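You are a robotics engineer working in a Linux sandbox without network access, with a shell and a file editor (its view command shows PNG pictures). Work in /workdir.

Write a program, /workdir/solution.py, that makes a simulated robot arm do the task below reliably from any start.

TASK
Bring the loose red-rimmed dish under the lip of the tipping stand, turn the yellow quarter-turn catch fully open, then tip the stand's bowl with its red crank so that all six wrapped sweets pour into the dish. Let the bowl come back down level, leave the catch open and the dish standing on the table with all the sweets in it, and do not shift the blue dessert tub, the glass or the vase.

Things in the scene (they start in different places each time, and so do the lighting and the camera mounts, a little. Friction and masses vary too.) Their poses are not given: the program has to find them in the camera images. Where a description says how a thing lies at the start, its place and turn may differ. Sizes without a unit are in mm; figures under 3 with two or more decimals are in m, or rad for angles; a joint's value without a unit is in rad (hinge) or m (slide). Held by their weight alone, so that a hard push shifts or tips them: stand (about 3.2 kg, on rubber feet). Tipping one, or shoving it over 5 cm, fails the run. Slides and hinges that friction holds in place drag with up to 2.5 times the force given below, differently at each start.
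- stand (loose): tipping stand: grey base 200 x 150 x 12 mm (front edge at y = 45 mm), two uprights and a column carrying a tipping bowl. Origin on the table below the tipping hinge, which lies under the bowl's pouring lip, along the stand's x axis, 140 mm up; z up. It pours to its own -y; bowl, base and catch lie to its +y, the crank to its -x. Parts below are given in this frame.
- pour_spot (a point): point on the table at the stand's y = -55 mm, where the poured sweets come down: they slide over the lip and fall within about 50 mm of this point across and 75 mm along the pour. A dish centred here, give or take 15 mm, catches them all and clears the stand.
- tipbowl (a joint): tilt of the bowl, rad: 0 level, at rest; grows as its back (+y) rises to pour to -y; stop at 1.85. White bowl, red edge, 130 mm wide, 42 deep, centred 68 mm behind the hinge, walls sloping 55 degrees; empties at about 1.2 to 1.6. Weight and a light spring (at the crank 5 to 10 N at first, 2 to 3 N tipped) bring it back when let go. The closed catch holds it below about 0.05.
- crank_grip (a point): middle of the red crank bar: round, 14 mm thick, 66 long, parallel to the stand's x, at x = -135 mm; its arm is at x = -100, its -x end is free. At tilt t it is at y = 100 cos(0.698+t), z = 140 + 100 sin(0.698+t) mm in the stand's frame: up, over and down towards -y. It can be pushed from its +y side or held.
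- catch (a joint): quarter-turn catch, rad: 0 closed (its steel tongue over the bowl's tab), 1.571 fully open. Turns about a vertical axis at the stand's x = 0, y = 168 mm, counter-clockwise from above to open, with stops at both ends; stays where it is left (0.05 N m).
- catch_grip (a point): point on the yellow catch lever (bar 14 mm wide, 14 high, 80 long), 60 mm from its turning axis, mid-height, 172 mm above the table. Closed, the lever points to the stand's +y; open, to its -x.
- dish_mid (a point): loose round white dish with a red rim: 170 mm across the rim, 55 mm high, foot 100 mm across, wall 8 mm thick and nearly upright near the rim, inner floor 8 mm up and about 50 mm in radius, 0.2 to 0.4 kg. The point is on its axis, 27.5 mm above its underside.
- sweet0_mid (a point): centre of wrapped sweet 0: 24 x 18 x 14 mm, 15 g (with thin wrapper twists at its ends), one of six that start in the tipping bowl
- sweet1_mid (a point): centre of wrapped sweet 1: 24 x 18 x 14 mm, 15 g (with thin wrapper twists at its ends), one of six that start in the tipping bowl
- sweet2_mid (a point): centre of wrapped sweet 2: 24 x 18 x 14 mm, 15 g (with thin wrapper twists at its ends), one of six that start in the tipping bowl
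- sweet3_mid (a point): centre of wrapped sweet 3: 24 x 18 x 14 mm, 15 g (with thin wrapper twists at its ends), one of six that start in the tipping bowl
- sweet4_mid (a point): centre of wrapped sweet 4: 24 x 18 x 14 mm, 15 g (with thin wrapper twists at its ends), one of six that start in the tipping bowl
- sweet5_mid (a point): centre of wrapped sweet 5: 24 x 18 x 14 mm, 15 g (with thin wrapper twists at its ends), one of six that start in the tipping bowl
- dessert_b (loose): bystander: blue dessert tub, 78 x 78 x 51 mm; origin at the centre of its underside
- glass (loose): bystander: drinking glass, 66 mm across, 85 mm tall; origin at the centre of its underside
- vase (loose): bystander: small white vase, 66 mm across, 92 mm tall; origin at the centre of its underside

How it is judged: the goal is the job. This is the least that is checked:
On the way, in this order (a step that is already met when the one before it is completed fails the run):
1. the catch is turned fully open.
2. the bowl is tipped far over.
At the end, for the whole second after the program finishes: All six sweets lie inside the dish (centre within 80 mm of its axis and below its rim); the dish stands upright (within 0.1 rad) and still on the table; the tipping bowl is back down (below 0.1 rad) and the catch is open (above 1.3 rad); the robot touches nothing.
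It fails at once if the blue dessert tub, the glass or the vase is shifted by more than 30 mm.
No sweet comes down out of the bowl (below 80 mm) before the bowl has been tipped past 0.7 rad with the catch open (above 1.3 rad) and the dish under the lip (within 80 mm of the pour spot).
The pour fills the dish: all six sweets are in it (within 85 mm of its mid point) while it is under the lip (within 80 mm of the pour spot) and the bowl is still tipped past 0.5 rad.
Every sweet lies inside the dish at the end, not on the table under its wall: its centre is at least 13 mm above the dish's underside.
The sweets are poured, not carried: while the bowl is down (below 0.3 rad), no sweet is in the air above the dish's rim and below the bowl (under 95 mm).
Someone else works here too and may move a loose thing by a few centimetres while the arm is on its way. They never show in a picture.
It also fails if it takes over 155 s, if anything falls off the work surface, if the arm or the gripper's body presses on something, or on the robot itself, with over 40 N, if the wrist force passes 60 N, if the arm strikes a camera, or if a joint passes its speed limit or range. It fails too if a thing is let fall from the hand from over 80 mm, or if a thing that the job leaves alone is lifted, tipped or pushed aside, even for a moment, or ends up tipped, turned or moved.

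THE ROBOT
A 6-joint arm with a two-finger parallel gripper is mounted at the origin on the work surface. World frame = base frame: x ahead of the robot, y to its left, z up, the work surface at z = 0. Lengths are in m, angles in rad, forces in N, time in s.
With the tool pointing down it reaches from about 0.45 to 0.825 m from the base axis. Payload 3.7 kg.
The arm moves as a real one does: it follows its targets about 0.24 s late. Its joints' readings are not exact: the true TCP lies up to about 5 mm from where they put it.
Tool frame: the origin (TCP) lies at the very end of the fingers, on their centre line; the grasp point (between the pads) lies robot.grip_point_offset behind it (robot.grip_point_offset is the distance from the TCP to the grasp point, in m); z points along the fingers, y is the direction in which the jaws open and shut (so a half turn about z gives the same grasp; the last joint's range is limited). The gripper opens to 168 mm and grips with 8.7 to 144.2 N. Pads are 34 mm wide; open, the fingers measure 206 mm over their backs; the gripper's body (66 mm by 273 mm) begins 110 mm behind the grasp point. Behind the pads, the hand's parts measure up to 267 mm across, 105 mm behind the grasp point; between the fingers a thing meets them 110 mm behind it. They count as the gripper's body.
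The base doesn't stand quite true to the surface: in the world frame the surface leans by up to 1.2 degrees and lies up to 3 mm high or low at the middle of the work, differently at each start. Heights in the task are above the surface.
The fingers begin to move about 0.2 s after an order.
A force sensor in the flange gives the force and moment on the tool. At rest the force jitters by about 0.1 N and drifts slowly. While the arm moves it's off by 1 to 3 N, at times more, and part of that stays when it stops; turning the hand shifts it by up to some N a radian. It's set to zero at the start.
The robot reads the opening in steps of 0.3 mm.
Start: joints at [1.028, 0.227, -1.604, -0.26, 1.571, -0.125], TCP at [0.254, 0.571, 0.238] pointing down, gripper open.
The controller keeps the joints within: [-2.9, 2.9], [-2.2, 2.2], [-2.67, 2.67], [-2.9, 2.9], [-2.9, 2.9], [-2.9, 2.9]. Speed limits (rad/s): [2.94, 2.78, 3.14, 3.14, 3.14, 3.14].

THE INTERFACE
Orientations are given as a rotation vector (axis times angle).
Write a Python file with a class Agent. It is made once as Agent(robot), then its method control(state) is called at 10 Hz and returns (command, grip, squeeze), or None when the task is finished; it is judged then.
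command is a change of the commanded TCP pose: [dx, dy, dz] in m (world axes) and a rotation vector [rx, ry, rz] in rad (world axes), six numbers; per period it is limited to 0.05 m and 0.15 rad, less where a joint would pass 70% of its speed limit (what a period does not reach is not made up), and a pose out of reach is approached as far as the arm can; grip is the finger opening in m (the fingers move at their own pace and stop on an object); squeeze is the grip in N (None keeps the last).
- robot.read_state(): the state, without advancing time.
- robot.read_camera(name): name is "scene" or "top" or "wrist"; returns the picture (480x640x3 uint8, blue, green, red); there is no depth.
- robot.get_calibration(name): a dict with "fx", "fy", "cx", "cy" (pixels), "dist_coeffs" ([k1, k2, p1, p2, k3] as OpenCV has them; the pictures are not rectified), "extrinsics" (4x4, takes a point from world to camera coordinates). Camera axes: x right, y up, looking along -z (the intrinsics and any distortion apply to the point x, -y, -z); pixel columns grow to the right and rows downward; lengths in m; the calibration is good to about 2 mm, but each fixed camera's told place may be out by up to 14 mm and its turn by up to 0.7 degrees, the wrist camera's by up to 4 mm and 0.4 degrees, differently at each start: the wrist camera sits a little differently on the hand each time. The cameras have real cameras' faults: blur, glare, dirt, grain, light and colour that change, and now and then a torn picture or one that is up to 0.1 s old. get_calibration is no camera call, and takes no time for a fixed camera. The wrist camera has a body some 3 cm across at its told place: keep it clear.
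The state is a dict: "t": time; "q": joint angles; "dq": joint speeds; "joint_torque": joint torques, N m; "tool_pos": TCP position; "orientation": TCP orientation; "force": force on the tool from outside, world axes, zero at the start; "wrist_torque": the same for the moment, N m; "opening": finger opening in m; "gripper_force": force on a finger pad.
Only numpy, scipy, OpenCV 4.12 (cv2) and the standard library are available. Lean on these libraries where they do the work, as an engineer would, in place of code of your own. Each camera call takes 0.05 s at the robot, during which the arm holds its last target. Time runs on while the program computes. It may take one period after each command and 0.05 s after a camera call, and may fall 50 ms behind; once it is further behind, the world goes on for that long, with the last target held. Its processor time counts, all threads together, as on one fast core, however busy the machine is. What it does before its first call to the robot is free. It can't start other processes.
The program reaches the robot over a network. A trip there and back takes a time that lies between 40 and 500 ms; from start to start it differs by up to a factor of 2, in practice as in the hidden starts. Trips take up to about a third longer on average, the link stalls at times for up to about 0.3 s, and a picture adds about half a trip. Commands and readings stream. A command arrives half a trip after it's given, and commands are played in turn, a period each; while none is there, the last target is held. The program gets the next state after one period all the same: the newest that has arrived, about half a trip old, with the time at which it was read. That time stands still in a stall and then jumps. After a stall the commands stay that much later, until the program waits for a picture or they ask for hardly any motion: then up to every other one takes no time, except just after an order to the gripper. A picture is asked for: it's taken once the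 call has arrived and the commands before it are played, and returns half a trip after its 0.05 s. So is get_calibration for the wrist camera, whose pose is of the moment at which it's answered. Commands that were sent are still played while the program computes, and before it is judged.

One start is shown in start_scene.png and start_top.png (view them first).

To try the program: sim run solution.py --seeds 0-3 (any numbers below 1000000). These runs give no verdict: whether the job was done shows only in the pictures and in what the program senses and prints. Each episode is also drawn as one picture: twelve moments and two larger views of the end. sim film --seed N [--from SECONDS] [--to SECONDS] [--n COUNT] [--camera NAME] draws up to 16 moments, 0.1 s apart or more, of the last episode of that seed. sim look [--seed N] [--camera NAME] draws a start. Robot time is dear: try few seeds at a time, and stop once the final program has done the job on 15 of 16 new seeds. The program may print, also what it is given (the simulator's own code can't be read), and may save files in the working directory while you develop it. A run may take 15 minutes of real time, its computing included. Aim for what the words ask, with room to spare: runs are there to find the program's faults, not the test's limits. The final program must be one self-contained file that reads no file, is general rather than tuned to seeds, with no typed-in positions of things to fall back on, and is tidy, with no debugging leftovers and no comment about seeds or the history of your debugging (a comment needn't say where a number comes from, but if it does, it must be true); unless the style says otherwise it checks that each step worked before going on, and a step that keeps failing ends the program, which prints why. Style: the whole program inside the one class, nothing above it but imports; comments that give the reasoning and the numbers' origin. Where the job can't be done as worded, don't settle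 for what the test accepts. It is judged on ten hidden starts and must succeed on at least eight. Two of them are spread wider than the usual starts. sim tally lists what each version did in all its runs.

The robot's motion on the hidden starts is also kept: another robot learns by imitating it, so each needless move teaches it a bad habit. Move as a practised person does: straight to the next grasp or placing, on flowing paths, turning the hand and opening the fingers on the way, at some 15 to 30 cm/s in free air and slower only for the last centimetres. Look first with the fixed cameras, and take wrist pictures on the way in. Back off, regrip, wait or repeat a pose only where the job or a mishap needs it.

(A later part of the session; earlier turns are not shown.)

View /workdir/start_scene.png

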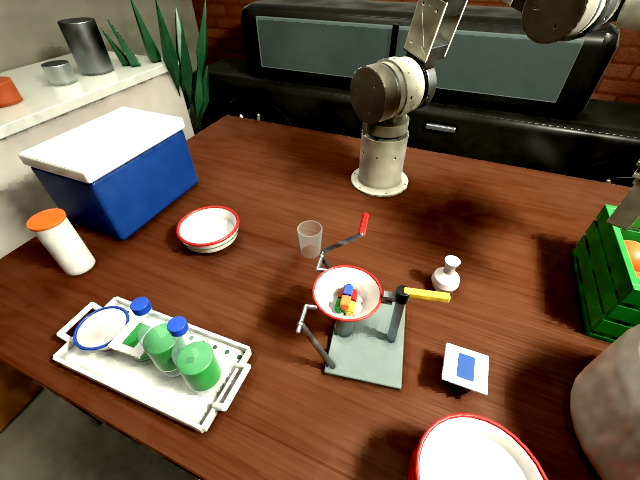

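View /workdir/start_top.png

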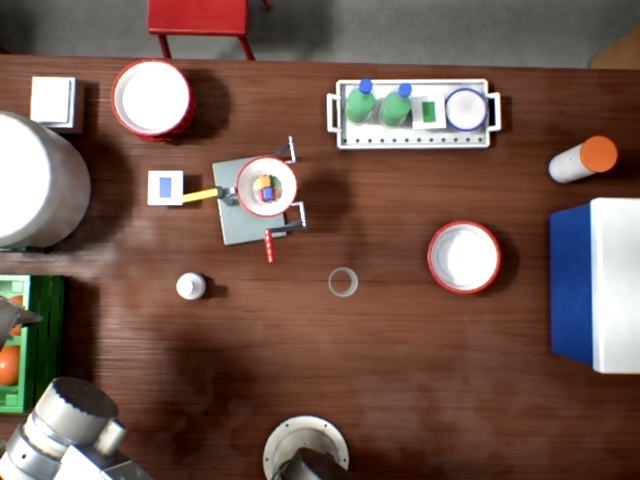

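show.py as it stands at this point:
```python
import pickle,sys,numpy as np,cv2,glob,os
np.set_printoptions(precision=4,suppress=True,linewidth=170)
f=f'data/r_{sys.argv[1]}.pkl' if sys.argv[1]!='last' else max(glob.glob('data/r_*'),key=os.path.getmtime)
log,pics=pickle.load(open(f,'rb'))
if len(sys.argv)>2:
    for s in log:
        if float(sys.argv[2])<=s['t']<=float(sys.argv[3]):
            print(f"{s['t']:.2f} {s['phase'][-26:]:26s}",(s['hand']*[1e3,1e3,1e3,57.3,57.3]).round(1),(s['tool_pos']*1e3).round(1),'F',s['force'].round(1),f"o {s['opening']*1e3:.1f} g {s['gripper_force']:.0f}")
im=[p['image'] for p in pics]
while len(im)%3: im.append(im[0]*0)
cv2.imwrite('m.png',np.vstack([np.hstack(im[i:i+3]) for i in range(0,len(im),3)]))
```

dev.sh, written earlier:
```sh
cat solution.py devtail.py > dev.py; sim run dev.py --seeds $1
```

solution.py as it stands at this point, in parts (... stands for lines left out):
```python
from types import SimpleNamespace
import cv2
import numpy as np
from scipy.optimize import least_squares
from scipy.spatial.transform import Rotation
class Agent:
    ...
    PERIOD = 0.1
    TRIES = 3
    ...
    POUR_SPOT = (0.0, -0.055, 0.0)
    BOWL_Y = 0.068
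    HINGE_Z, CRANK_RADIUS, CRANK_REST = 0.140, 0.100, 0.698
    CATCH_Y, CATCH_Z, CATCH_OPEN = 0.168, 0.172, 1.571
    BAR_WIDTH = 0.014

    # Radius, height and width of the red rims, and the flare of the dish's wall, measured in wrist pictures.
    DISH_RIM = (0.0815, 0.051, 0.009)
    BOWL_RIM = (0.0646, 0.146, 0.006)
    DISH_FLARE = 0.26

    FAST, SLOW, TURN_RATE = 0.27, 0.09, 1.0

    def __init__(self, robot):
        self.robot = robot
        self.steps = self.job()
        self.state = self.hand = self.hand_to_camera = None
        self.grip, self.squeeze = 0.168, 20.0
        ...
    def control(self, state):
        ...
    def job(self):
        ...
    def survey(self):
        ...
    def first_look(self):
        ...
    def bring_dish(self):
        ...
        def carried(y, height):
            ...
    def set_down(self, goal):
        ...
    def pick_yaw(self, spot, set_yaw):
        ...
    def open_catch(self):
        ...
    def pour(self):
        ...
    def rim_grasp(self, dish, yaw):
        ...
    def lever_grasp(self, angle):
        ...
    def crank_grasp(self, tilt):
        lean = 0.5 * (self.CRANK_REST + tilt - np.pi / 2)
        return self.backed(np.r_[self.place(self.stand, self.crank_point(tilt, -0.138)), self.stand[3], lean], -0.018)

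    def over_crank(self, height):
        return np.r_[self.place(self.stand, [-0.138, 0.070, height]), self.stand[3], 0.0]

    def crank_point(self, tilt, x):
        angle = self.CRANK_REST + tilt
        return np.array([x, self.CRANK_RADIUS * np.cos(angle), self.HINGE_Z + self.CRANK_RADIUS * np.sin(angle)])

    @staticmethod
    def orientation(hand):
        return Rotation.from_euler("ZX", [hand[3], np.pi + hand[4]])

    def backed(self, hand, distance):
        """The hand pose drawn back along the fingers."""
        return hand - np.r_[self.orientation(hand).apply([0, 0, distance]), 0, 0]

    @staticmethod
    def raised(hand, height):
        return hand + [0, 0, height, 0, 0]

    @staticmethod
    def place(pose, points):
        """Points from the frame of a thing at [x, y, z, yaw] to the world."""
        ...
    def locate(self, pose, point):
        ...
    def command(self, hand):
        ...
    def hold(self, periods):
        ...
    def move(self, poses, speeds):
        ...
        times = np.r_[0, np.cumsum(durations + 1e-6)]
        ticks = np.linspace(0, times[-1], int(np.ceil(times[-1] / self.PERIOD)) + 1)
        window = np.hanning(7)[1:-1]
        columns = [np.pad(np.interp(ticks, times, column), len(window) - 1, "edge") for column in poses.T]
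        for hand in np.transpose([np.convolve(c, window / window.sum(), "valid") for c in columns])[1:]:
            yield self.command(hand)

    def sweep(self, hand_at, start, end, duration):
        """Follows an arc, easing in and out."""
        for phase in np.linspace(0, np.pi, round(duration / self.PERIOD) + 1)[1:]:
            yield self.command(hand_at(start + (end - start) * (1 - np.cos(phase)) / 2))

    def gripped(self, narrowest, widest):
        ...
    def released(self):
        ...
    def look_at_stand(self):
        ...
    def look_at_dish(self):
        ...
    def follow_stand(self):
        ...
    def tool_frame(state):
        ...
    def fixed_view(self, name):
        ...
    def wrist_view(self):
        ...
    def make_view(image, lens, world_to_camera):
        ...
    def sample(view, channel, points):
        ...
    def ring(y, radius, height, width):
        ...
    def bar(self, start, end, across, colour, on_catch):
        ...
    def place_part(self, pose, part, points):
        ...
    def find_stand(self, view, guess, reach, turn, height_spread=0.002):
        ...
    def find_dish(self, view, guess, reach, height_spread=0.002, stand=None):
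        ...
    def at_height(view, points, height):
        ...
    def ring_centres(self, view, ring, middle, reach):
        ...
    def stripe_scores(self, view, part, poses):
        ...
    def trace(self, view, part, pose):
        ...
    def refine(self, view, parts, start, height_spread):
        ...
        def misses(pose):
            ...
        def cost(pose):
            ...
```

```bash
cd /workdir; cat > ed.py <<'E'
s=open('solution.py').read()
a=s.index("    FAST, SLOW, TURN_RATE"); b=s.index("    def crank_point")
s=s[:a]+'''    FAST, NEAR, SLOW = 0.27, 0.17, 0.09  # m/s in free air, on the way in or out, and for the last centimetres
    TURN_RATE = 1.0                      # rad/s
    STRADDLE = 0.046                     # leaves over 15 mm to each side of a wall or bar, for errors of some 6 mm
    FORK = 0.021                         # holds a bar loosely: a clamp would pass every error on to the light stand

    def __init__(self, robot):
        self.robot = robot
        self.steps = self.job()
        self.state = None
        self.hand = None                 # the commanded pose
        self.grip, self.squeeze = 0.168, 20.0
        self.way_out = []                # poses that take the fingers clear of what they last held
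        self.wrist_lens = self.hand_to_camera = None
        self.fixed_look = None           # the fixed camera that was used, and where it put the stand and the dish
        self.stand = self.dish = None
        self.bowl_empty = False
        self.pours = self.sweets_seen = 0

    def control(self, state):
        self.state = state
        try:
            return next(self.steps, None)
        except RuntimeError as reason:
            print(f"Stopped at {self.state['t']:.1f} s: {reason}.")
            return None

    # ------------------------------------------------------------------ the job

    def job(self):
        """Does the first step whose result is missing. Each step ends by measuring its result."""
        heading = Rotation.from_rotvec(self.state["orientation"]).apply([1, 0, 0])
        self.hand = np.r_[self.state["tool_pos"], np.arctan2(heading[1], heading[0]), 0.0]
        self.survey()
        yield from self.first_look()
        failures = []
        while not (self.bowl_empty and self.catch_is_open()):
            if self.dish_offset() > 0.015 and not self.bowl_empty:
                step, failure = self.bring_dish, "the dish does not get under the lip"
            elif not self.catch_is_open():
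                step, failure = self.open_catch, "the catch does not open fully"
            else:
                step, failure = self.pour, "sweets stay in the bowl"
            if failures.count(failure) == self.TRIES:
                raise RuntimeError(failure)
            failures.append(failure)
            yield from step()
        print(f"Done: the bowl is empty and level, the catch open, and {self.sweets_seen} sweets show in the dish.")

    def dish_offset(self):
        return np.linalg.norm((self.dish[:3] - self.place(self.stand, self.POUR_SPOT))[:2])

    def catch_is_open(self):
        """The lever is seen from the side, so its measured angle is allowed to fall 0.09 rad short of the stop."""
        return self.stand[4] > self.CATCH_OPEN - 0.09

    def survey(self):
        """Finds the stand and the dish anywhere in reach, with the first fixed camera that is not blinded."""
        self.wrist_lens = self.robot.get_calibration("wrist")
        self.hand_to_camera = np.asarray(self.wrist_lens["extrinsics"]) @ self.tool_frame(self.robot.read_state())
        middle_of_reach = np.array([0.55, 0.0, 0.0, 0.0, 0.0])
        for name in ("top", "scene") * 2 * self.TRIES:
            view = self.fixed_view(name)
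            stand, (rim, crank, _) = self.find_stand(view, middle_of_reach, reach=0.5, turn=np.pi)
            dish, dish_rim = self.find_dish(view, middle_of_reach, reach=0.5, stand=stand)
            if min(rim, dish_rim) > 0.6 and crank > 0.4:
                self.fixed_look = SimpleNamespace(camera=name, stand=stand, dish=dish)
                self.stand, self.dish = stand.copy(), dish.copy()
                return
        raise RuntimeError("the fixed cameras do not show the stand and the dish")

    def first_look(self):
        """Measures the stand on the way to the dish. The fixed camera's error found here holds for the dish too."""
        yield from self.look_at_stand(self.over_crank)
        self.dish[:2] += np.clip(self.stand[:2] - self.fixed_look.stand[:2], -0.02, 0.02)

    def bring_dish(self):
        """The dish is wider than the jaws, so it is pinched by its wall, on the side away from the stand."""
        # At the stand the hand points its long body down the aisle in front of it, a little to the robot's side.
        set_yaw = np.clip(-0.2, self.stand[3] - 0.6, self.stand[3] + 0.6)
        pick_yaw = self.pick_yaw(set_yaw)
        self.grip = self.STRADDLE
        yield from self.travel(self.backed(self.rim_grasp(self.dish, pick_yaw), 0.085))
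        yield from self.look_at_dish()

        grasp = self.rim_grasp(self.dish, pick_yaw)
        yield from self.move([self.backed(grasp, 0.04), grasp], [self.NEAR, self.SLOW])
        # 0.4 kg at 80 mm from the pinch is 0.3 N m; over 20 mm of wall that takes 16 N, so 50 N is ample.
        self.grip, self.squeeze = 0.0, 50.0
        yield from self.hold(1)
        self.follow_stand()
        if (yield from self.pinched()):
            yield from self.carry_dish(pick_yaw, set_yaw)
        self.grip = self.STRADDLE
        self.way_out = [self.backed(self.hand, 0.06)]
        yield from self.hold(3)
        yield from self.look_at_dish()
        yield from self.released()
        if self.catch_is_open() and self.dish_offset() <= 0.015:
            yield from self.inspect()

    def pick_yaw(self, set_yaw):
        """The hand's body juts 240 mm beyond the dish's middle. The further out the dish stands, the more the
        body is swung round to the robot's own clear side (up to 65 degrees), while the wrist stays in reach."""
        swing = np.clip((self.dish_offset() - 0.06) / 0.09, 0, 1)
        for yaw in np.linspace(set_yaw + swing * (np.radians(-65) - set_yaw), set_yaw, 12):
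            wrist = self.backed(self.rim_grasp(self.dish, yaw), 0.313)
            if np.hypot(wrist[0], wrist[1]) > 0.45:
                return yaw
        return set_yaw

    def carry_dish(self, pick_yaw, set_yaw):
        """Carries the dish in an arch over the height of the glass and the vase (92 mm), and in under the lip."""
        start, spot = self.dish[:3], self.place(self.stand, self.POUR_SPOT)
        start_y, spot_y = self.locate(self.stand, start)[1], self.POUR_SPOT[1]

        def carried(share, height):
            return self.rim_grasp(start + share * (spot - start) + [0, 0, height],
                                  pick_yaw + share * (set_yaw - pick_yaw))

        path = [carried(0, 0.02)]
        if start_y < -0.20:
            # The dish comes down before y = -135 mm, where its edge is still 50 mm short of the lip.
            path += [carried((y - start_y) / (spot_y - start_y), height)
                     for y, height in ((start_y + 0.04, 0.105), (-0.135, 0.105), (-0.07, 0.025))]
        else:
            path += [carried(0.9, 0.025)]
        path += [carried(1, 0.008), carried(1, -0.001)]
        yield from self.move(path, [0.12] + [0.2] * (len(path) - 3) + [self.SLOW, 0.025])
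        self.dish = np.r_[spot, 0, 0]

    def open_catch(self):
        yield from self.look_at_stand(lambda: self.raised(self.lever_grasp(self.stand[4]), 0.115))
        # Looks with the hand turned differently disagree by some mm; more than that means the stand was moved.
        if self.dish_offset() > 0.025 and not self.bowl_empty:
            return
        grasp = self.lever_grasp(self.stand[4])
        yield from self.move([self.raised(grasp, 0.035), grasp], [self.NEAR, self.SLOW])
        self.grip, self.squeeze = self.FORK, 8.7
        yield from self.hold(2)
        yield from self.sweep(self.lever_grasp, self.stand[4], self.CATCH_OPEN - 0.03, 1.8)
        for angle in np.arange(self.CATCH_OPEN - 0.02, self.CATCH_OPEN + 0.2, 0.01):
            yield self.command(self.lever_grasp(angle))
        yield from self.hold(8)
        self.grip = self.STRADDLE
        self.way_out = [self.raised(self.hand, 0.075)]
        yield from self.released()
        yield from self.inspect()

    def pour(self):
        """Turns the crank over slowly, so that the sweets slide out and do not fly, and leads it back down."""
        far = min(1.74 + 0.05 * self.pours, 1.82)  # past the 1.6 at which the bowl empties, short of the stop
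        self.pours += 1
        grasp = self.crank_grasp(0.0)
        yield from self.move([self.backed(grasp, 0.04), grasp], [self.NEAR, self.SLOW])
        self.grip, self.squeeze = self.FORK, 20.0
        yield from self.hold(2)
        yield from self.sweep(self.crank_grasp, 0.0, far, 4.0)
        yield from self.settle()
        self.sweets_seen = self.count_sweets(self.wrist_view())
        yield from self.sweep(self.crank_grasp, far, 0.0, 2.4)
        self.grip = self.STRADDLE
        self.way_out = [self.backed(self.hand, 0.045)]
        yield from self.hold(2)
        yield from self.inspect()

    def inspect(self):
        """One picture from above the crank shows the catch, the bowl and the dish. The stand's model has the
        crank at rest, so a good fit also shows that the bowl is down."""
        view = yield from self.look_at_stand(self.over_crank)
        for _ in range(self.TRIES):
            dish, seen = self.find_dish(view, self.dish, reach=0.08, height_spread=0.008, stand=self.stand)
            if seen > 0.3:
                self.dish = dish
                floor = self.place(self.stand, [0, self.BOWL_Y, 0.120])
                self.bowl_empty = self.pours > 0 and self.sweet_area(view, floor, 0.040) < 1.2e-4
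                return
            view = self.wrist_view()
        raise RuntimeError("the dish is not to be seen under the lip")

    def count_sweets(self, view):
        return 0

    def sweet_area(self, view, middle, radius):
        return 0

    # ------------------------------------------------------------------ hand poses

    def rim_grasp(self, dish, yaw):
        """Fingertips 20 mm down the wall and leaning with it, which also keeps the hand's body off the bowl."""
        radius, height, _ = self.DISH_RIM
        rim = self.place([*dish[:3], yaw], [0, -radius + 0.001, height])
        return self.backed(np.r_[rim, yaw, self.DISH_FLARE], -0.020)

    def lever_grasp(self, angle):
        """Astride the lever at its grip point; at the end of the turn the hand stands ready for the crank."""
        point = self.place([0, self.CATCH_Y, self.CATCH_Z, angle], [0, 0.060, -0.014])
        return np.r_[self.place(self.stand, point), self.stand[3] + angle - np.pi / 2, 0.0]

    def crank_grasp(self, tilt):
        """Astride the crank bar. The hand leans with the crank so that the pad pushes within 25 degrees of the
        bar's path and friction cannot jam it."""
        lean = 0.55 * (self.CRANK_REST + tilt - np.pi / 2)
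        bar = np.r_[self.place(self.stand, self.crank_point(tilt, -0.138)), self.stand[3], lean]
        # The bar rolls up the pad by its radius times the turn between them.
        return self.backed(bar, -0.024 + 0.45 * 0.007 * tilt)

    def over_crank(self):
        return np.r_[self.place(self.stand, [-0.138, 0.060, 0.285]), self.stand[3], 0.0]

'''+s[b:]
a=s.index("    def sweep("); b=s.index("    @staticmethod\n    def tool_frame")
s=s[:a]+'''    def travel(self, goal):
        """Moves to a hover pose. Between a low and a high one the path arches over the crank (211 mm)."""
        path, self.way_out = self.way_out, []
        speeds = [self.NEAR] * len(path)
        low, high = sorted([path[-1] if path else self.hand, goal], key=lambda hand: hand[2])
        if low[2] < 0.19 < high[2]:
            via = low + 0.35 * (high - low)
            via[2] = 0.225
            path.append(via)
        path.append(goal)
        yield from self.move(path, speeds + [self.FAST] * (len(path) - len(speeds)))

    def sweep(self, hand_at, start, end, duration):
        """Follows an arc, easing in and out."""
        for phase in np.linspace(0, np.pi, round(duration / self.PERIOD) + 1)[1:]:
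            yield self.command(hand_at(start + (end - start) * (1 - np.cos(phase)) / 2))

    def settle(self):
        """Lets the lagging arm arrive before a picture, whose exact moment is unknown. Six periods cover the
        arm's 0.24 s even if the link drops every other idle command."""
        for _ in range(6):
            if np.linalg.norm(self.state["tool_pos"] - self.hand[:3]) < 0.002:
                return
            yield from self.hold(1)

    def pinched(self):
        """Waits for the fingers to stop; true if they hold something about as thick as the dish's wall."""
        for _ in range(30):
            if self.state["gripper_force"] > 0.6 * self.squeeze or self.state["opening"] < 0.003:
                break
            yield from self.hold(1)
        return 0.004 < self.state["opening"] < 0.015

    def released(self):
        for _ in range(30):
            if self.state["opening"] > 0.026:
                return
            yield from self.hold(1)
        raise RuntimeError("the fingers do not open")

    # ------------------------------------------------------------------ looking

    def look_at_stand(self, hover):
        """Measures the stand from the pose that hover() gives, and returns the view."""
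        yield from self.travel(hover())
        for _ in range(2 * self.TRIES):
            yield from self.settle()
            view = self.wrist_view()
            stand, seen = self.find_stand(view, self.stand, reach=0.08, turn=0.35, height_spread=0.008)
            if min(seen) > 0.4:
                self.stand = stand
                return view
            # A stand that was moved may lie partly out of sight: follow its bowl and look again.
            shift = self.place(stand, [0, self.BOWL_Y, 0]) - self.place(self.stand, [0, self.BOWL_Y, 0])
            if seen[0] > 0.35 and np.hypot(shift[0], shift[1]) > 0.008:
                self.stand[:2] += shift[:2]
                yield from self.travel(hover())
        raise RuntimeError("the wrist camera does not show the stand with its bowl down")

    def look_at_dish(self):
        yield from self.settle()
        for _ in range(2 * self.TRIES):
            dish, seen = self.find_dish(self.wrist_view(), self.dish, reach=0.08, height_spread=0.008)
            if seen > 0.4:
                self.dish = dish
                return
        raise RuntimeError("the wrist camera does not show the dish")

    def follow_stand(self):
        """While the fingers close on the dish, the fixed camera checks whether someone has moved the stand."""
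        look, self.fixed_look = self.fixed_look, None
        if look is None:
            return
        now, (rim, crank, _) = self.find_stand(self.fixed_view(look.camera), look.stand, reach=0.08, turn=0.35)
        shift = np.r_[now[:2] - look.stand[:2], 0, now[3] - look.stand[3], 0]
        if rim > 0.6 and crank > 0.4 and np.linalg.norm(shift[:2]) > 0.008:
            # The wrist camera's look may already have come after the move. The dish tells the fixed camera's
            # error, and so which of the two places is right.
            expected = now[:2] + self.dish[:2] - look.dish[:2]
            self.stand = min(self.stand, self.stand + shift, key=lambda stand: np.linalg.norm(stand[:2] - expected))

'''+s[b:]
open('solution.py','w').write(s)
E
python3 ed.py
cat > t4.py <<'E'
import pickle,numpy as np,time,cv2,glob
from solution import Agent
np.set_printoptions(precision=3,suppress=True,linewidth=150)
A=Agent(None); d=pickle.load(open('data/p_3247654858.pkl','rb'))
M=np.array([.55,0,0,0,0.])
for n,rg in(('top',range(44)),('scene',range(8,56))):
  for i in rg:
    cal=d[n][1]; v=A.make_view(cv2.imread(f'looks/{n}_{i}.png'),cal,cal['extrinsics'])
    s,q=A.find_stand(v,M,.5,np.pi,.002 if n=='top' else .02); D,qd=A.find_dish(v,M,.5,.002 if n=='top' else .02,stand=s)
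    print(n,i,s,np.round(q,2),D[:2],round(qd,2),A.locate(s,D[:3])[:2],'' if min(q[0],qd)>.6 and q[1]>.4 else 'REJECT')
E
python3 t4.py; sh dev.sh 2; python3 show.py last 17 36 | awk 'NR%2==0'
```

```text
top 0 [ 0.611 -0.07   0.024 -0.203  0.185] [1. 1. 1.] [ 0.521 -0.321] 1.0 [-0.037 -0.264] 
top 1 [ 0.607  0.02  -0.003  0.054  0.02 ] [1. 1. 1.] [ 0.587 -0.249] 1.0 [-0.034 -0.268] 
top 2 [ 0.569 -0.035  0.004 -0.16  -0.047] [1.   0.92 1.  ] [ 0.476 -0.247] 1.0 [-0.057 -0.224] 
top 3 [ 0.619 -0.111  0.007  0.008  0.002] [1.   0.92 1.  ] [ 0.569 -0.312] 1.0 [-0.052 -0.201] 
top 4 [ 0.556 -0.036 -0.    -0.145  0.072] [1.   0.92 1.  ] [ 0.526 -0.333] 1.0 [ 0.013 -0.298] 
top 5 [ 0.624  0.046  0.023 -0.114  0.298] [0.96 1.   0.75] [ 0.515 -0.307] 1.0 [-0.068 -0.363] 
top 6 [ 0.554  0.018  0.    -0.066  0.076] [1. 1. 1.] [ 0.573 -0.198] 1.0 [ 0.033 -0.214] 
top 7 [ 0.558 -0.116  0.016 -0.27   0.075] [1. 1. 1.] [ 0.606 -0.312] 1.0 [ 0.099 -0.175] 
top 8 [0.569 0.116 0.001 0.185 0.106] [1. 1. 1.] [ 0.531 -0.268] 1.0 [-0.108 -0.37 ] 
top 9 [ 0.572 -0.013  0.003  0.08   0.247] [0.81 1.   1.  ] [ 0.466 -0.349] 1.0 [-0.133 -0.326] 
top 10 [ 0.659 -0.066  0.003 -0.229  0.1  ] [1. 1. 1.] [ 0.558 -0.34 ] 1.0 [-0.037 -0.29 ] 
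top 11 [ 0.601 -0.085  0.001 -0.241  0.42 ] [0.33 0.92 0.33] [ 0.44  -0.357] 0.79 [-0.092 -0.302] REJECT
top 12 [ 0.566  0.028  0.007 -0.126  0.075] [1. 1. 1.] [ 0.525 -0.309] 1.0 [ 0.002 -0.339] 
top 13 [ 0.616 -0.007  0.002 -0.13   0.222] [1. 1. 1.] [ 0.448 -0.333] 1.0 [-0.124 -0.345] 
top 14 [ 0.658 -0.064  0.021  0.083  0.05 ] [1. 1. 1.] [ 0.506 -0.294] 1.0 [-0.171 -0.217] 
top 15 [ 0.604  0.017 -0.001 -0.049  0.187] [1. 1. 1.] [ 0.555 -0.25 ] 1.0 [-0.036 -0.269] 
top 16 [ 0.606 -0.086  0.001 -0.252  0.204] [1. 1. 1.] [ 0.552 -0.356] 1.0 [ 0.015 -0.275] 
top 17 [ 0.565 -0.027  0.01  -0.189  0.223] [1. 1. 1.] [ 0.466 -0.253] 1.0 [-0.055 -0.241] 
top 18 [ 0.603  0.06  -0.     0.16   0.217] [1. 1. 1.] [ 0.487 -0.266] 1.0 [-0.167 -0.303] 
top 19 [ 0.519  0.065  0.    -0.175  0.113] [1. 1. 1.] [ 0.551 -0.321] 1.0 [ 0.099 -0.374] 
top 20 [ 0.637 -0.023  0.017 -0.039  0.172] [1.   0.75 1.  ] [ 0.476 -0.264] 1.0 [-0.151 -0.247] 
top 21 [ 0.524 -0.022  0.021 -0.226  0.02 ] [1.   0.83 1.  ] [ 0.498 -0.223] 1.0 [ 0.02  -0.201] 
top 22 [ 0.599 -0.042  0.025  0.133  0.207] [1. 1. 1.] [ 0.504 -0.303] 1.0 [-0.128 -0.246] 
top 23 [ 0.59  -0.045 -0.    -0.357  0.155] [1. 1. 1.] [ 0.586 -0.273] 1.0 [ 0.076 -0.214] 
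top 24 [ 0.614 -0.03   0.001 -0.069  0.116] [1. 1. 1.] [ 0.481 -0.245] 1.0 [-0.118 -0.224] 
top 25 [ 0.604 -0.104 -0.002 -0.058  0.099] [1. 1. 1.] [ 0.561 -0.258] 1.0 [-0.034 -0.156] 
top 26 [ 0.581 -0.026 -0.001  0.122  0.154] [1. 1. 1.] [ 0.459 -0.346] 1.0 [-0.159 -0.303] 
top 27 [ 0.567 -0.037  0.002 -0.039  0.222] [1. 1. 1.] [ 0.471 -0.35 ] 1.0 [-0.084 -0.316] 
top 28 [ 0.552 -0.016 -0.017 -0.236  0.239] [1. 1. 1.] [ 0.542 -0.232] 1.0 [ 0.042 -0.212] 
top 29 [ 0.595 -0.082  0.037 -0.233  0.059] [1. 1. 1.] [ 0.533 -0.367] 1.0 [ 0.006 -0.292] 
top 30 [ 0.607 -0.024  0.014 -0.011  0.088] [1. 1. 1.] [ 0.476 -0.307] 1.0 [-0.128 -0.285] 
top 31 [ 0.616 -0.037 -0.001 -0.036  0.045] [1.   0.92 1.  ] [ 0.538 -0.263] 1.0 [-0.069 -0.228] 
top 32 [0.639 0.045 0.    0.048 0.068] [1. 1. 1.] [ 0.468 -0.263] 1.0 [-0.185 -0.3  ] 
top 33 [ 0.592 -0.029  0.028 -0.108  0.117] [1. 1. 1.] [ 0.586 -0.265] 1.0 [ 0.019 -0.236] 
top 34 [ 0.567 -0.02   0.001 -0.071  0.057] [1. 1. 1.] [ 0.573 -0.202] 1.0 [ 0.02  -0.181] 
top 35 [ 0.587 -0.062  0.022  0.008  0.084] [1.   0.92 1.  ] [ 0.448 -0.29 ] 1.0 [-0.141 -0.227] 
top 36 [ 0.56   0.04   0.019 -0.156  0.033] [1.   0.83 1.  ] [ 0.583 -0.297] 1.0 [ 0.075 -0.329] 
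top 37 [0.598 0.037 0.03  0.166 0.177] [1. 1. 1.] [ 0.447 -0.377] 1.0 [-0.217 -0.384] 
top 38 [ 0.615 -0.127  0.007 -0.11   0.093] [1. 1. 1.] [ 0.527 -0.289] 1.0 [-0.07  -0.171] 
top 39 [ 0.589 -0.022 -0.009 -0.301  0.186] [1. 1. 1.] [ 0.575 -0.22 ] 1.0 [ 0.046 -0.194] 
top 40 [0.571 0.018 0.005 0.07  0.079] [1. 1. 1.] [ 0.524 -0.33 ] 1.0 [-0.072 -0.344] 
top 41 [0.625 0.026 0.029 0.028 0.049] [1.   0.67 1.  ] [ 0.559 -0.25 ] 1.0 [-0.073 -0.274] 
top 42 [ 0.617 -0.003  0.002  0.     0.002] [1. 1. 1.] [ 0.493 -0.264] 1.0 [-0.125 -0.261] 
top 43 [ 0.583 -0.059  0.027  0.127  0.052] [1.   0.92 1.  ] [ 0.553 -0.272] 1.0 [-0.057 -0.208] 
scene 8 [ 0.565  0.102 -0.038  0.219  0.168] [1.   1.   0.92] [ 0.53  -0.288] 0.96 [-0.118 -0.373] 
scene 9 [ 0.569 -0.029 -0.023 -0.001  0.228] [1. 1. 1.] [ 0.441 -0.362] 1.0 [-0.127 -0.333] 
scene 10 [ 0.627 -0.087 -0.004 -0.234  0.015] [0.96 1.   1.  ] [ 0.516 -0.356] 0.79 [-0.046 -0.288] 
scene 11 [ 0.605 -0.094 -0.026 -0.302  0.171] [0.98 1.   1.  ] [ 0.428 -0.352] 1.0 [-0.092 -0.3  ] 
scene 12 [ 0.559  0.021 -0.039 -0.196  0.066] [1.   1.   0.42] [ 0.492 -0.313] 1.0 [-0.001 -0.341] 
scene 13 [ 0.604 -0.024 -0.044 -0.108  0.238] [1. 1. 1.] [ 0.429 -0.353] 1.0 [-0.138 -0.345] 
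scene 14 [ 0.627 -0.079 -0.015  0.082  0.032] [1. 1. 1.] [ 0.471 -0.305] 0.98 [-0.174 -0.212] 
scene 15 [ 0.602  0.021 -0.009 -0.029  0.011] [0.94 1.   0.58] [ 0.556 -0.244] 0.94 [-0.038 -0.266] 
scene 16 [ 0.608 -0.078 -0.029 -0.239  0.127] [0.96 1.   1.  ] [ 0.536 -0.344] 1.0 [-0.008 -0.275] 
scene 17 [ 0.572 -0.027 -0.02  -0.105  0.104] [1.   0.75 1.  ] [ 0.476 -0.252] 1.0 [-0.071 -0.234] 
scene 18 [ 0.583  0.069 -0.025  0.181  0.189] [1. 1. 1.] [ 0.456 -0.26 ] 1.0 [-0.184 -0.301] 
scene 19 [ 0.514  0.042 -0.041 -0.167  0.212] [1.   1.   0.75] [ 0.545 -0.354] 1.0 [ 0.096 -0.385] 
scene 20 [ 0.613 -0.051 -0.026 -0.024  0.198] [1. 1. 1.] [ 0.449 -0.295] 0.81 [-0.157 -0.248] 
scene 21 [ 0.535 -0.059 -0.007 -0.206  0.04 ] [0.96 1.   1.  ] [ 0.504 -0.259] 0.69 [ 0.011 -0.202] 
scene 22 [ 0.58  -0.034 -0.048  0.078  0.254] [1. 1. 1.] [ 0.464 -0.281] 1.0 [-0.135 -0.236] 
scene 23 [ 0.579 -0.046 -0.046 -0.4    0.248] [0.96 1.   0.92] [ 0.567 -0.28 ] 1.0 [ 0.08 -0.22] 
scene 24 [ 0.615 -0.016 -0.017 -0.084  0.137] [1. 1. 1.] [ 0.482 -0.229] 1.0 [-0.115 -0.224] 
scene 25 [ 0.541 -0.186 -0.01  -1.481  1.83 ] [1.   0.42 0.75] [ 0.464 -0.11 ] 0.96 [-0.082 -0.07 ] 
scene 26 [ 0.58  -0.006 -0.024  0.145  0.025] [1.   1.   0.75] [ 0.456 -0.326] 1.0 [-0.169 -0.299] 
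scene 27 [ 0.548 -0.026 -0.044 -0.05   0.118] [0.94 1.   0.83] [ 0.438 -0.336] 0.98 [-0.095 -0.315] 
scene 28 [ 0.58  -0.027 -0.028 -0.232  0.322] [1.   1.   0.92] [ 0.567 -0.244] 1.0 [ 0.037 -0.214] 
scene 29 [ 0.589 -0.062 -0.048 -0.299  0.124] [0.98 1.   0.92] [ 0.503 -0.335] 1.0 [-0.002 -0.286] 
scene 30 [ 0.639 -0.041 -0.026 -0.028  0.06 ] [1. 1. 1.] [ 0.499 -0.313] 1.0 [-0.132 -0.277] 
scene 31 [ 0.631 -0.06  -0.027 -0.008  0.189] [1. 1. 1.] [ 0.559 -0.292] 1.0 [-0.07  -0.233] 
scene 32 [ 0.596  0.027 -0.021  0.043  0.105] [1.   1.   0.92] [ 0.415 -0.268] 0.96 [-0.193 -0.287] 
scene 33 [ 0.561 -0.021 -0.039 -0.113  0.065] [1. 1. 1.] [ 0.535 -0.249] 1.0 [-0.    -0.229] 
scene 34 [ 0.567 -0.033 -0.003 -0.081 -0.052] [0.88 0.67 1.  ] [ 0.558 -0.211] 0.81 [ 0.006 -0.178] 
scene 35 [ 0.587 -0.078 -0.03   0.009  0.085] [1. 1. 1.] [ 0.441 -0.297] 1.0 [-0.149 -0.218] 
scene 36 [ 0.567  0.003 -0.038 -0.155  0.152] [1. 1. 1.] [ 0.588 -0.345] 1.0 [ 0.074 -0.34 ] 
scene 37 [ 0.609  0.031 -0.048  0.147  0.26 ] [1. 1. 1.] [ 0.443 -0.381] 1.0 [-0.225 -0.384] 
scene 38 [ 0.616 -0.11  -0.012 -0.079 -0.012] [0.98 1.   0.92] [ 0.522 -0.273] 1.0 [-0.081 -0.17 ] 
scene 39 [ 0.603 -0.18  -0.011 -1.387  0.409] [1.   0.08 0.67] [ 0.508 -0.026] 0.96 [-0.168 -0.065] REJECT
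scene 40 [ 0.567  0.023 -0.028  0.017  0.099] [1.   1.   0.83] [ 0.495 -0.323] 1.0 [-0.078 -0.345] 
scene 41 [ 0.625  0.013 -0.016  0.011  0.064] [1. 1. 1.] [ 0.55  -0.256] 1.0 [-0.077 -0.268] 
scene 42 [ 0.597 -0.016  0.002 -0.035 -0.024] [0.98 1.   1.  ] [ 0.472 -0.27 ] 0.79 [-0.117 -0.257] 
scene 43 [ 0.585 -0.069 -0.04   0.157  0.125] [1. 1. 1.] [ 0.555 -0.28 ] 1.0 [-0.063 -0.204] 
scene 44 [ 0.608 -0.033 -0.047  0.215  0.173] [0.98 1.   0.92] [ 0.557 -0.38 ] 1.0 [-0.125 -0.328] 
scene 45 [ 0.576 -0.001 -0.029  0.045  0.027] [0.98 1.   1.  ] [ 0.415 -0.298] 0.94 [-0.174 -0.29 ] 
scene 46 [ 0.644 -0.091 -0.014 -0.141  0.039] [1. 1. 1.] [ 0.499 -0.317] 1.0 [-0.112 -0.244] 
scene 47 [ 0.661 -0.069 -0.032 -0.002  0.164] [1. 1. 1.] [ 0.47  -0.372] 1.0 [-0.19  -0.303] 
scene 48 [ 0.582 -0.091 -0.051 -0.242  0.241] [0.96 1.   0.83] [ 0.48  -0.338] 1.0 [-0.039 -0.264] 
scene 49 [ 0.599 -0.023 -0.023 -0.161  0.014] [0.98 1.   0.58] [ 0.463 -0.34 ] 0.88 [-0.084 -0.335] 
scene 50 [ 0.599  0.082 -0.032  0.123  0.225] [1. 1. 1.] [ 0.493 -0.266] 1.0 [-0.148 -0.333] 
scene 51 [ 0.602 -0.052 -0.004 -0.14   0.09 ] [0.98 1.   1.  ] [ 0.531 -0.231] 1.0 [-0.045 -0.188] 
scene 52 [ 0.568 -0.011 -0.042 -0.391  0.214] [0.96 1.   1.  ] [ 0.427 -0.277] 1.0 [-0.029 -0.3  ] 
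scene 53 [ 0.574 -0.024 -0.032  0.142  0.212] [1. 1. 1.] [ 0.46  -0.289] 0.98 [-0.15  -0.247] 
scene 54 [ 0.528  0.054 -0.02   0.075  0.25 ] [1.   1.   0.83] [ 0.51 -0.35] 1.0 [-0.048 -0.401] 
scene 55 [ 0.617  0.04  -0.037 -0.257  0.138] [1. 1. 1.] [ 0.498 -0.287] 1.0 [-0.032 -0.346] 
seed 2: ran (42.72 s, 0.1 s of it while the program computed)
  peaks (forces smoothed over 0.04 s; joint_speed as a share of its limit): {'wrist_N': 17.18, 'joint_speed': 0.47}; upsets: ['dish was moved 19 mm at 7.2 s']
  printed:
    0.0 pic0 stand [ 0.5842 -0.0549  0.0132 -0.1374 -0.0127] [1. 1. 1.] dq 0.001 cpu 0.09
    0.0 pic0 dish [ 0.5012 -0.2752  0.    ] 1.0 
    5.1 pic1 stand [ 0.5732 -0.0552  0.0023 -0.1605  0.0363] [1. 1. 1.] dq 0.002 cpu 0.03
    8.5 pic2 dish [ 0.5101 -0.2828  0.0014] 0.9 [-0.0259 -0.2348 -0.0009]
    9.8 pic3 stand [ 0.5831 -0.0547  0.0142 -0.1491  0.0212] [1. 1. 1.] dq 0.415 cpu 0.03
    14.9 pic4 dish [ 0.5609 -0.1086  0.0039] 0.69 [-0.0036 -0.0547  0.0016]
    18.8 pic5 stand [ 0.5733 -0.0495  0.0014 -0.1569  0.0473] [0.73 1.   1.  ] dq 0.001 cpu 0.03
    28.8 pic6 stand [ 0.5731 -0.0552  0.0042 -0.1582  1.5495] [0.85 1.   1.  ] dq 0.002 cpu 0.04
    28.8 pic6 dish [ 0.559  -0.1109  0.0026] 0.73 [-0.0051 -0.0572 -0.0016]
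    41.1 pic8 stand [ 0.5731 -0.0553  0.0035 -0.1601  1.5455] [0.85 1.   1.  ] dq 0.002 cpu 0.03
    41.1 pic8 dish [ 0.5592 -0.1115  0.0028] 0.75 [-0.0048 -0.0577 -0.0008]
    Done: the bowl is empty and level, the catch open, and 0 sweets show in the dish.
    saved 184106127
seed 2 drawn, picture: /workdir/pics/film_7_2.png
1 run
17.10 /look_at_stand/travel/move [605.8 160.4 273.3 -94.8   0.4] [575.2 -32.5 232.4] F [-1.8  0.8 -0.1] o 45.9 g 0
17.31 /look_at_stand/travel/move [607.5 170.2 275.3 -97.1   0. ] [583.1  15.9 245.4] F [-2.7  0.   0.5] o 45.9 g 0
17.51 /look_at_stand/settle/hold [607.5 170.2 275.3 -97.1   0. ] [590.8  63.  255.6] F [-2.3 -0.2 -1.1] o 45.9 g 0
17.70 /look_at_stand/settle/hold [607.5 170.2 275.3 -97.1   0. ] [598.4 107.9 265.1] F [-2.3 -0.2 -0.9] o 45.9 g 0
17.90 /look_at_stand/settle/hold [607.5 170.2 275.3 -97.1   0. ] [604.7 147.5 272.6] F [-2.6  1.1  0.4] o 45.9 g 0
18.95 open_catch/move            [607.4 170.7 268.5 -97.1   0. ] [607.7 170.5 275.9] F [-2.4  1.  -0.1] o 45.9 g 0
19.15 open_catch/move            [606.9 172.6 242.7 -96.8   0. ] [607.7 170.5 275.9] F [-2.7  0.7  0.1] o 45.9 g 0
19.33 open_catch/move            [606.4 174.8 210.8 -96.5   0. ] [607.7 170.5 275.9] F [-2.5  0.7 -0.1] o 45.9 g 0
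19.54 open_catch/move            [606.2 176.  186.  -96.3   0. ] [607.7 170.6 275.8] F [-2.9  1.  -0.3] o 45.9 g 0
19.75 open_catch/move            [606.1 176.1 168.8 -96.3   0. ] [608.2 171.1 269.6] F [-2.3  0.5  1.3] o 45.9 g 0
19.95 open_catch/move            [606.1 176.1 160.2 -96.3   0. ] [607.7 172.7 247.6] F [-2.   0.8 -0.1] o 45.9 g 0
20.15 open_catch/hold            [606.1 176.1 159.4 -96.3   0. ] [607.  174.7 217.9] F [-2.   0.4 -0.5] o 45.9 g 0
20.35 open_catch/sweep           [605.5 176.1 159.4 -95.6   0. ] [606.2 176.  191.8] F [-2.3 -0.1 -0.5] o 45.9 g 0
20.55 open_catch/sweep           [600.2 176.4 159.4 -90.6   0. ] [606.1 176.3 173.4] F [-2.2  0.7 -0.5] o 45.9 g 0
20.75 open_catch/sweep           [590.2 175.7 159.4 -81.    0. ] [606.2 176.4 163.4] F [-2.7  0.9 -0.2] o 45.9 g 0
20.95 open_catch/sweep           [577.2 172.1 159.4 -68.1   0. ] [606.6 176.4 161.1] F [-2.4  0.6  0.1] o 38.6 g 0
21.13 open_catch/sweep           [563.9 164.7 159.4 -53.5   0. ] [605.7 176.5 159.9] F [-2.4  0.5  0.3] o 21.6 g 0
21.35 open_catch/sweep           [552.9 154.1 159.4 -38.9   0. ] [600.9 176.6 159.3] F [-0.5  0.4 -0.7] o 21.0 g 1
21.55 open_catch/sweep           [545.6 142.7 159.4 -26.    0. ] [592.  176.  159.3] F [-0.1  1.  -1.7] o 21.0 g 1
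21.75 open_catch/sweep           [542.  133.4 159.4 -16.4   0. ] [579.9 173.7 159.5] F [-1.  -0.5 -0.5] o 21.0 g 1
21.95 open_catch/sweep           [540.8 128.2 159.4 -11.3   0. ] [566.8 167.3 159.6] F [-0.9  0.8 -1.6] o 21.0 g 1
22.14 open_catch                 [540.5 127.  159.4 -10.1   0. ] [556.  158.2 159.8] F [-2.4  1.4 -0. ] o 21.0 g 1
22.34 open_catch                 [540.3 125.8 159.4  -9.    0. ] [547.9 147.3 159.9] F [-1.5  1.2 -0.2] o 21.0 g 1
22.55 open_catch                 [540.1 124.6 159.4  -7.8   0. ] [543.1 137.3 159.9] F [-1.7  0.8 -0.9] o 21.0 g 1
22.74 open_catch                 [540.  123.4 159.4  -6.7   0. ] [541.2 131.5 159.8] F [-2.4  0.3  0. ] o 21.0 g 1
22.95 open_catch                 [539.9 122.2 159.4  -5.5   0. ] [540.6 128.8 159.7] F [-1.9  1.3 -0.4] o 21.0 g 1
23.14 open_catch                 [539.8 121.  159.4  -4.4   0. ] [540.5 127.  159.8] F [-2.5  0.7  0.3] o 21.0 g 1
23.34 open_catch                 [539.7 119.8 159.4  -3.2   0. ] [540.4 125.5 159.9] F [-2.3  1.2 -0.5] o 21.0 g 1
23.55 open_catch                 [539.6 118.6 159.4  -2.1   0. ] [540.2 124.2 159.9] F [-2.3  0.9 -0.6] o 21.0 g 1
23.74 open_catch                 [539.6 117.4 159.4  -1.    0. ] [540.1 123.1 160. ] F [-2.2  1.1 -0.4] o 21.0 g 1
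23.95 open_catch                 [539.6 116.2 159.4   0.2   0. ] [540.  121.7 160. ] F [-2.2  1.3 -0.1] o 21.0 g 1
24.15 open_catch                 [539.6 115.  159.4   1.3   0. ] [539.9 120.5 160. ] F [-1.8  1.  -0.4] o 21.0 g 1
24.33 open_catch/hold            [539.6 114.4 159.4   1.9   0. ] [539.9 119.4 160. ] F [-2.4  1.9 -0.2] o 21.0 g 1
24.55 open_catch/hold            [539.6 114.4 159.4   1.9   0. ] [539.9 119.1 160.1] F [ 0.7  6.8 -1.9] o 21.0 g 4
24.75 open_catch/hold            [539.6 114.4 159.4   1.9   0. ] [540.  118.7 160.3] F [-0.7  8.9 -0.6] o 21.0 g 5
24.95 open_catch/hold            [539.6 114.4 159.4   1.9   0. ] [540.1 118.1 160.5] F [-1.  10.9  2.1] o 21.3 g 6
25.15 open_catch/released/hold   [539.6 114.4 159.4   1.9   0. ] [540.2 117.8 160.7] F [-2.1 12.1  2.6] o 21.3 g 6
25.35 open_catch/released/hold   [539.6 114.4 159.4   1.9   0. ] [540.2 117.8 160.7] F [-2.3 12.1  2.6] o 21.3 g 6
25.55 open_catch/released/hold   [539.6 114.4 159.4   1.9   0. ] [540.2 117.8 160.7] F [-2.6 12.   2.9] o 21.3 g 6
25.75 open_catch/released/hold   [539.6 114.4 159.4   1.9   0. ] [540.2 117.8 160.7] F [-2.6 12.   3.1] o 21.3 g 6
25.95 /look_at_stand/travel/move [539.6 114.4 160.8   1.9   0. ] [540.1 116.7 160.6] F [ 0.6  4.3 -5. ] o 27.7 g 2
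26.13 /look_at_stand/travel/move [539.6 114.4 176.8   1.9   0. ] [540.3 114.1 160.4] F [-0.8 -0.7  0. ] o 45.3 g 0
26.35 /look_at_stand/travel/move [539.1 114.  207.3   1.9   0. ] [540.3 114.  160.4] F [-0.8 -1.1  0.1] o 45.9 g 0
26.55 /look_at_stand/travel/move [528.6 104.6 235.6   0.6   0. ] [540.1 114.  160.3] F [-0.9 -1.2 -0.4] o 45.9 g 0
26.74 /look_at_stand/travel/move [499.   78.2 257.1  -2.8   0. ] [538.7 113.9 159.8] F [-1.3 -1.7 -1.1] o 45.9 g 0
26.95 /look_at_stand/travel/move [465.4  48.3 275.8  -6.8   0. ] [539.3 114.2 173.6] F [-1.5 -1.1 -1.6] o 45.9 g 0
27.15 /look_at_stand/travel/move [447.9  32.6 285.6  -8.8   0. ] [539.3 113.9 200.5] F [-0.5 -0.6 -0.8] o 45.9 g 0
27.35 /look_at_stand/settle/hold [446.4  31.3 286.4  -9.    0. ] [530.5 106.4 227.9] F [-0.2  0.7 -0.6] o 45.9 g 0
27.55 /look_at_stand/settle/hold [446.4  31.3 286.4  -9.    0. ] [507.1  84.3 252.9] F [-1.2 -0.8 -0.3] o 45.9 g 0
27.75 /look_at_stand/settle/hold [446.4  31.3 286.4  -9.    0. ] [476.6  56.2 273.9] F [-1.9 -0.8  0.5] o 45.9 g 0
27.94 pour/move                  [446.5  31.6 285.4  -9.   -0.4] [456.7  38.2 286.4] F [-2.5 -0.9  0.4] o 45.9 g 0
28.97 pour/move                  [447.2  35.1 273.1  -9.   -5.7] [446.6  31.7 286.9] F [-0.8 -1.3  0.1] o 45.9 g 0
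29.18 pour/move                  [448.5  41.8 249.6  -9.  -15.9] [446.6  31.7 287. ] F [-0.9 -1.1  0.2] o 45.9 g 0
29.38 pour/move                  [449.5  46.2 226.7  -9.1 -24.6] [446.6  31.7 287. ] F [-0.8 -1.   0.4] o 45.9 g 0
29.57 pour/move                  [449.   42.5 209.4  -9.1 -27.4] [446.6  31.1 286.3] F [-1.5 -1.5  0.5] o 45.9 g 0
29.77 pour/move                  [447.8  35.3 195.1  -9.1 -27.5] [447.2  33.2 276.4] F [-1.9 -2.   1. ] o 45.9 g 0
29.97 pour/move                  [447.2  31.5 187.7  -9.1 -27.5] [447.2  39.5 255.9] F [-2.4 -1.6  1.5] o 45.9 g 0
30.18 pour/hold                  [447.2  31.2 187.1  -9.1 -27.5] [447.3  46.  230.8] F [-1.7  1.5  0.1] o 45.9 g 0
30.38 pour/sweep                 [447.1  31.1 187.3  -9.1 -27.4] [448.6  44.9 213.3] F [-1.4 -0.2 -0.2] o 45.9 g 0
30.57 pour/sweep                 [447.   30.  188.9  -9.1 -26.7] [448.3  37.7 200.2] F [-1.1 -0.9  0.5] o 45.9 g 0
30.77 pour/sweep                 [446.6  27.7 191.9  -9.1 -25.4] [447.6  32.8 191.3] F [-1.6 -0.6  0.5] o 45.9 g 0
30.97 pour/sweep                 [446.   24.2 196.   -9.1 -23.5] [447.6  31.8 188.7] F [-1.6 -1.1  0.8] o 40.7 g 0
31.17 pour/sweep                 [445.2  19.2 201.1  -9.1 -20.9] [447.5  31.4 188. ] F [-1.2 -0.7  0.5] o 21.6 g 0
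31.38 pour/sweep                 [444.2  12.6 206.5  -9.1 -17.9] [447.1  30.5 188.7] F [-1.1 -0.3  0.6] o 21.0 g 0
31.57 pour/sweep                 [442.9   4.5 211.9  -9.1 -14.4] [446.8  29.  191.4] F [-0.   1.3 -2.9] o 21.0 g 1
31.77 pour/sweep                 [441.4  -5.  216.6  -9.1 -10.6] [446.3  25.6 195.5] F [ 0.7  2.  -2.5] o 21.0 g 2
31.98 pour/sweep                 [439.7 -15.7 220.3  -9.1  -6.5] [445.7  20.8 200.4] F [ 0.8  2.7 -2.2] o 21.0 g 2
32.16 pour/sweep                 [437.8 -27.3 222.4  -9.1  -2.2] [444.9  15.2 205.4] F [ 1.3  4.1 -0.2] o 21.0 g 2
32.38 pour/sweep                 [435.9 -39.2 222.9  -9.1   2.1] [443.7   7.  211.3] F [2.2 4.6 1. ] o 21.0 g 2
32.58 pour/sweep                 [434.1 -50.9 221.7  -9.1   6.3] [442.3  -2.2 216.4] F [2.4 3.8 1.8] o 21.0 g 2
32.77 pour/sweep                 [432.3 -61.9 218.9  -9.1  10.4] [441.  -12.6 220.5] F [1.1 3.6 2.7] o 21.0 g 2
32.98 pour/sweep                 [430.7 -71.8 214.9  -9.1  14.2] [439.4 -23.9 223.3] F [0.3 3.6 2.5] o 21.0 g 2
33.17 pour/sweep                 [429.4 -80.3 210.2  -9.1  17.7] [437.5 -35.1 224.1] F [0.4 2.6 2.6] o 21.0 g 2
33.37 pour/sweep                 [428.3 -87.2 205.3  -9.1  20.8] [435.1 -46.3 222.7] F [0.5 2.2 1.7] o 21.0 g 2
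33.58 pour/sweep                 [427.4 -92.6 200.7  -9.1  23.3] [433.1 -57.9 220.6] F [1.9 2.1 0.6] o 21.0 g 2
33.77 pour/sweep                 [426.8 -96.5 196.8  -9.1  25.2] [431.5 -68.4 217.2] F [0.6 1.5 2.5] o 21.0 g 1
33.98 pour/sweep                 [426.4 -99.  194.   -9.1  26.6] [429.9 -77.5 212.7] F [ 0.7 -0.2  1.8] o 21.0 g 1
34.17 pour/sweep                 [ 426.2 -100.2  192.6   -9.1   27.2] [428.7 -84.6 207.9] F [-1.1  0.3  2.1] o 21.0 g 1
34.37 pour/settle/hold           [ 426.2 -100.4  192.4   -9.1   27.3] [427.7 -90.2 202.8] F [-1.6  0.9  1.5] o 21.0 g 1
34.47 pour/settle/hold           [ 426.2 -100.4  192.4   -9.1   27.3] [427.4 -92.5 200.6] F [-0.6  0.2  0.5] o 21.0 g 1
34.77 pour/settle/hold           [ 426.2 -100.4  192.4   -9.1   27.3] [426.7 -97.6 195.5] F [-1.3 -0.7  1.4] o 21.0 g 1
34.98 pour/sweep                 [ 426.2 -100.   192.9   -9.1   27.1] [426.5 -99.3 193.7] F [-1.2 -0.2  1.4] o 21.0 g 1
```

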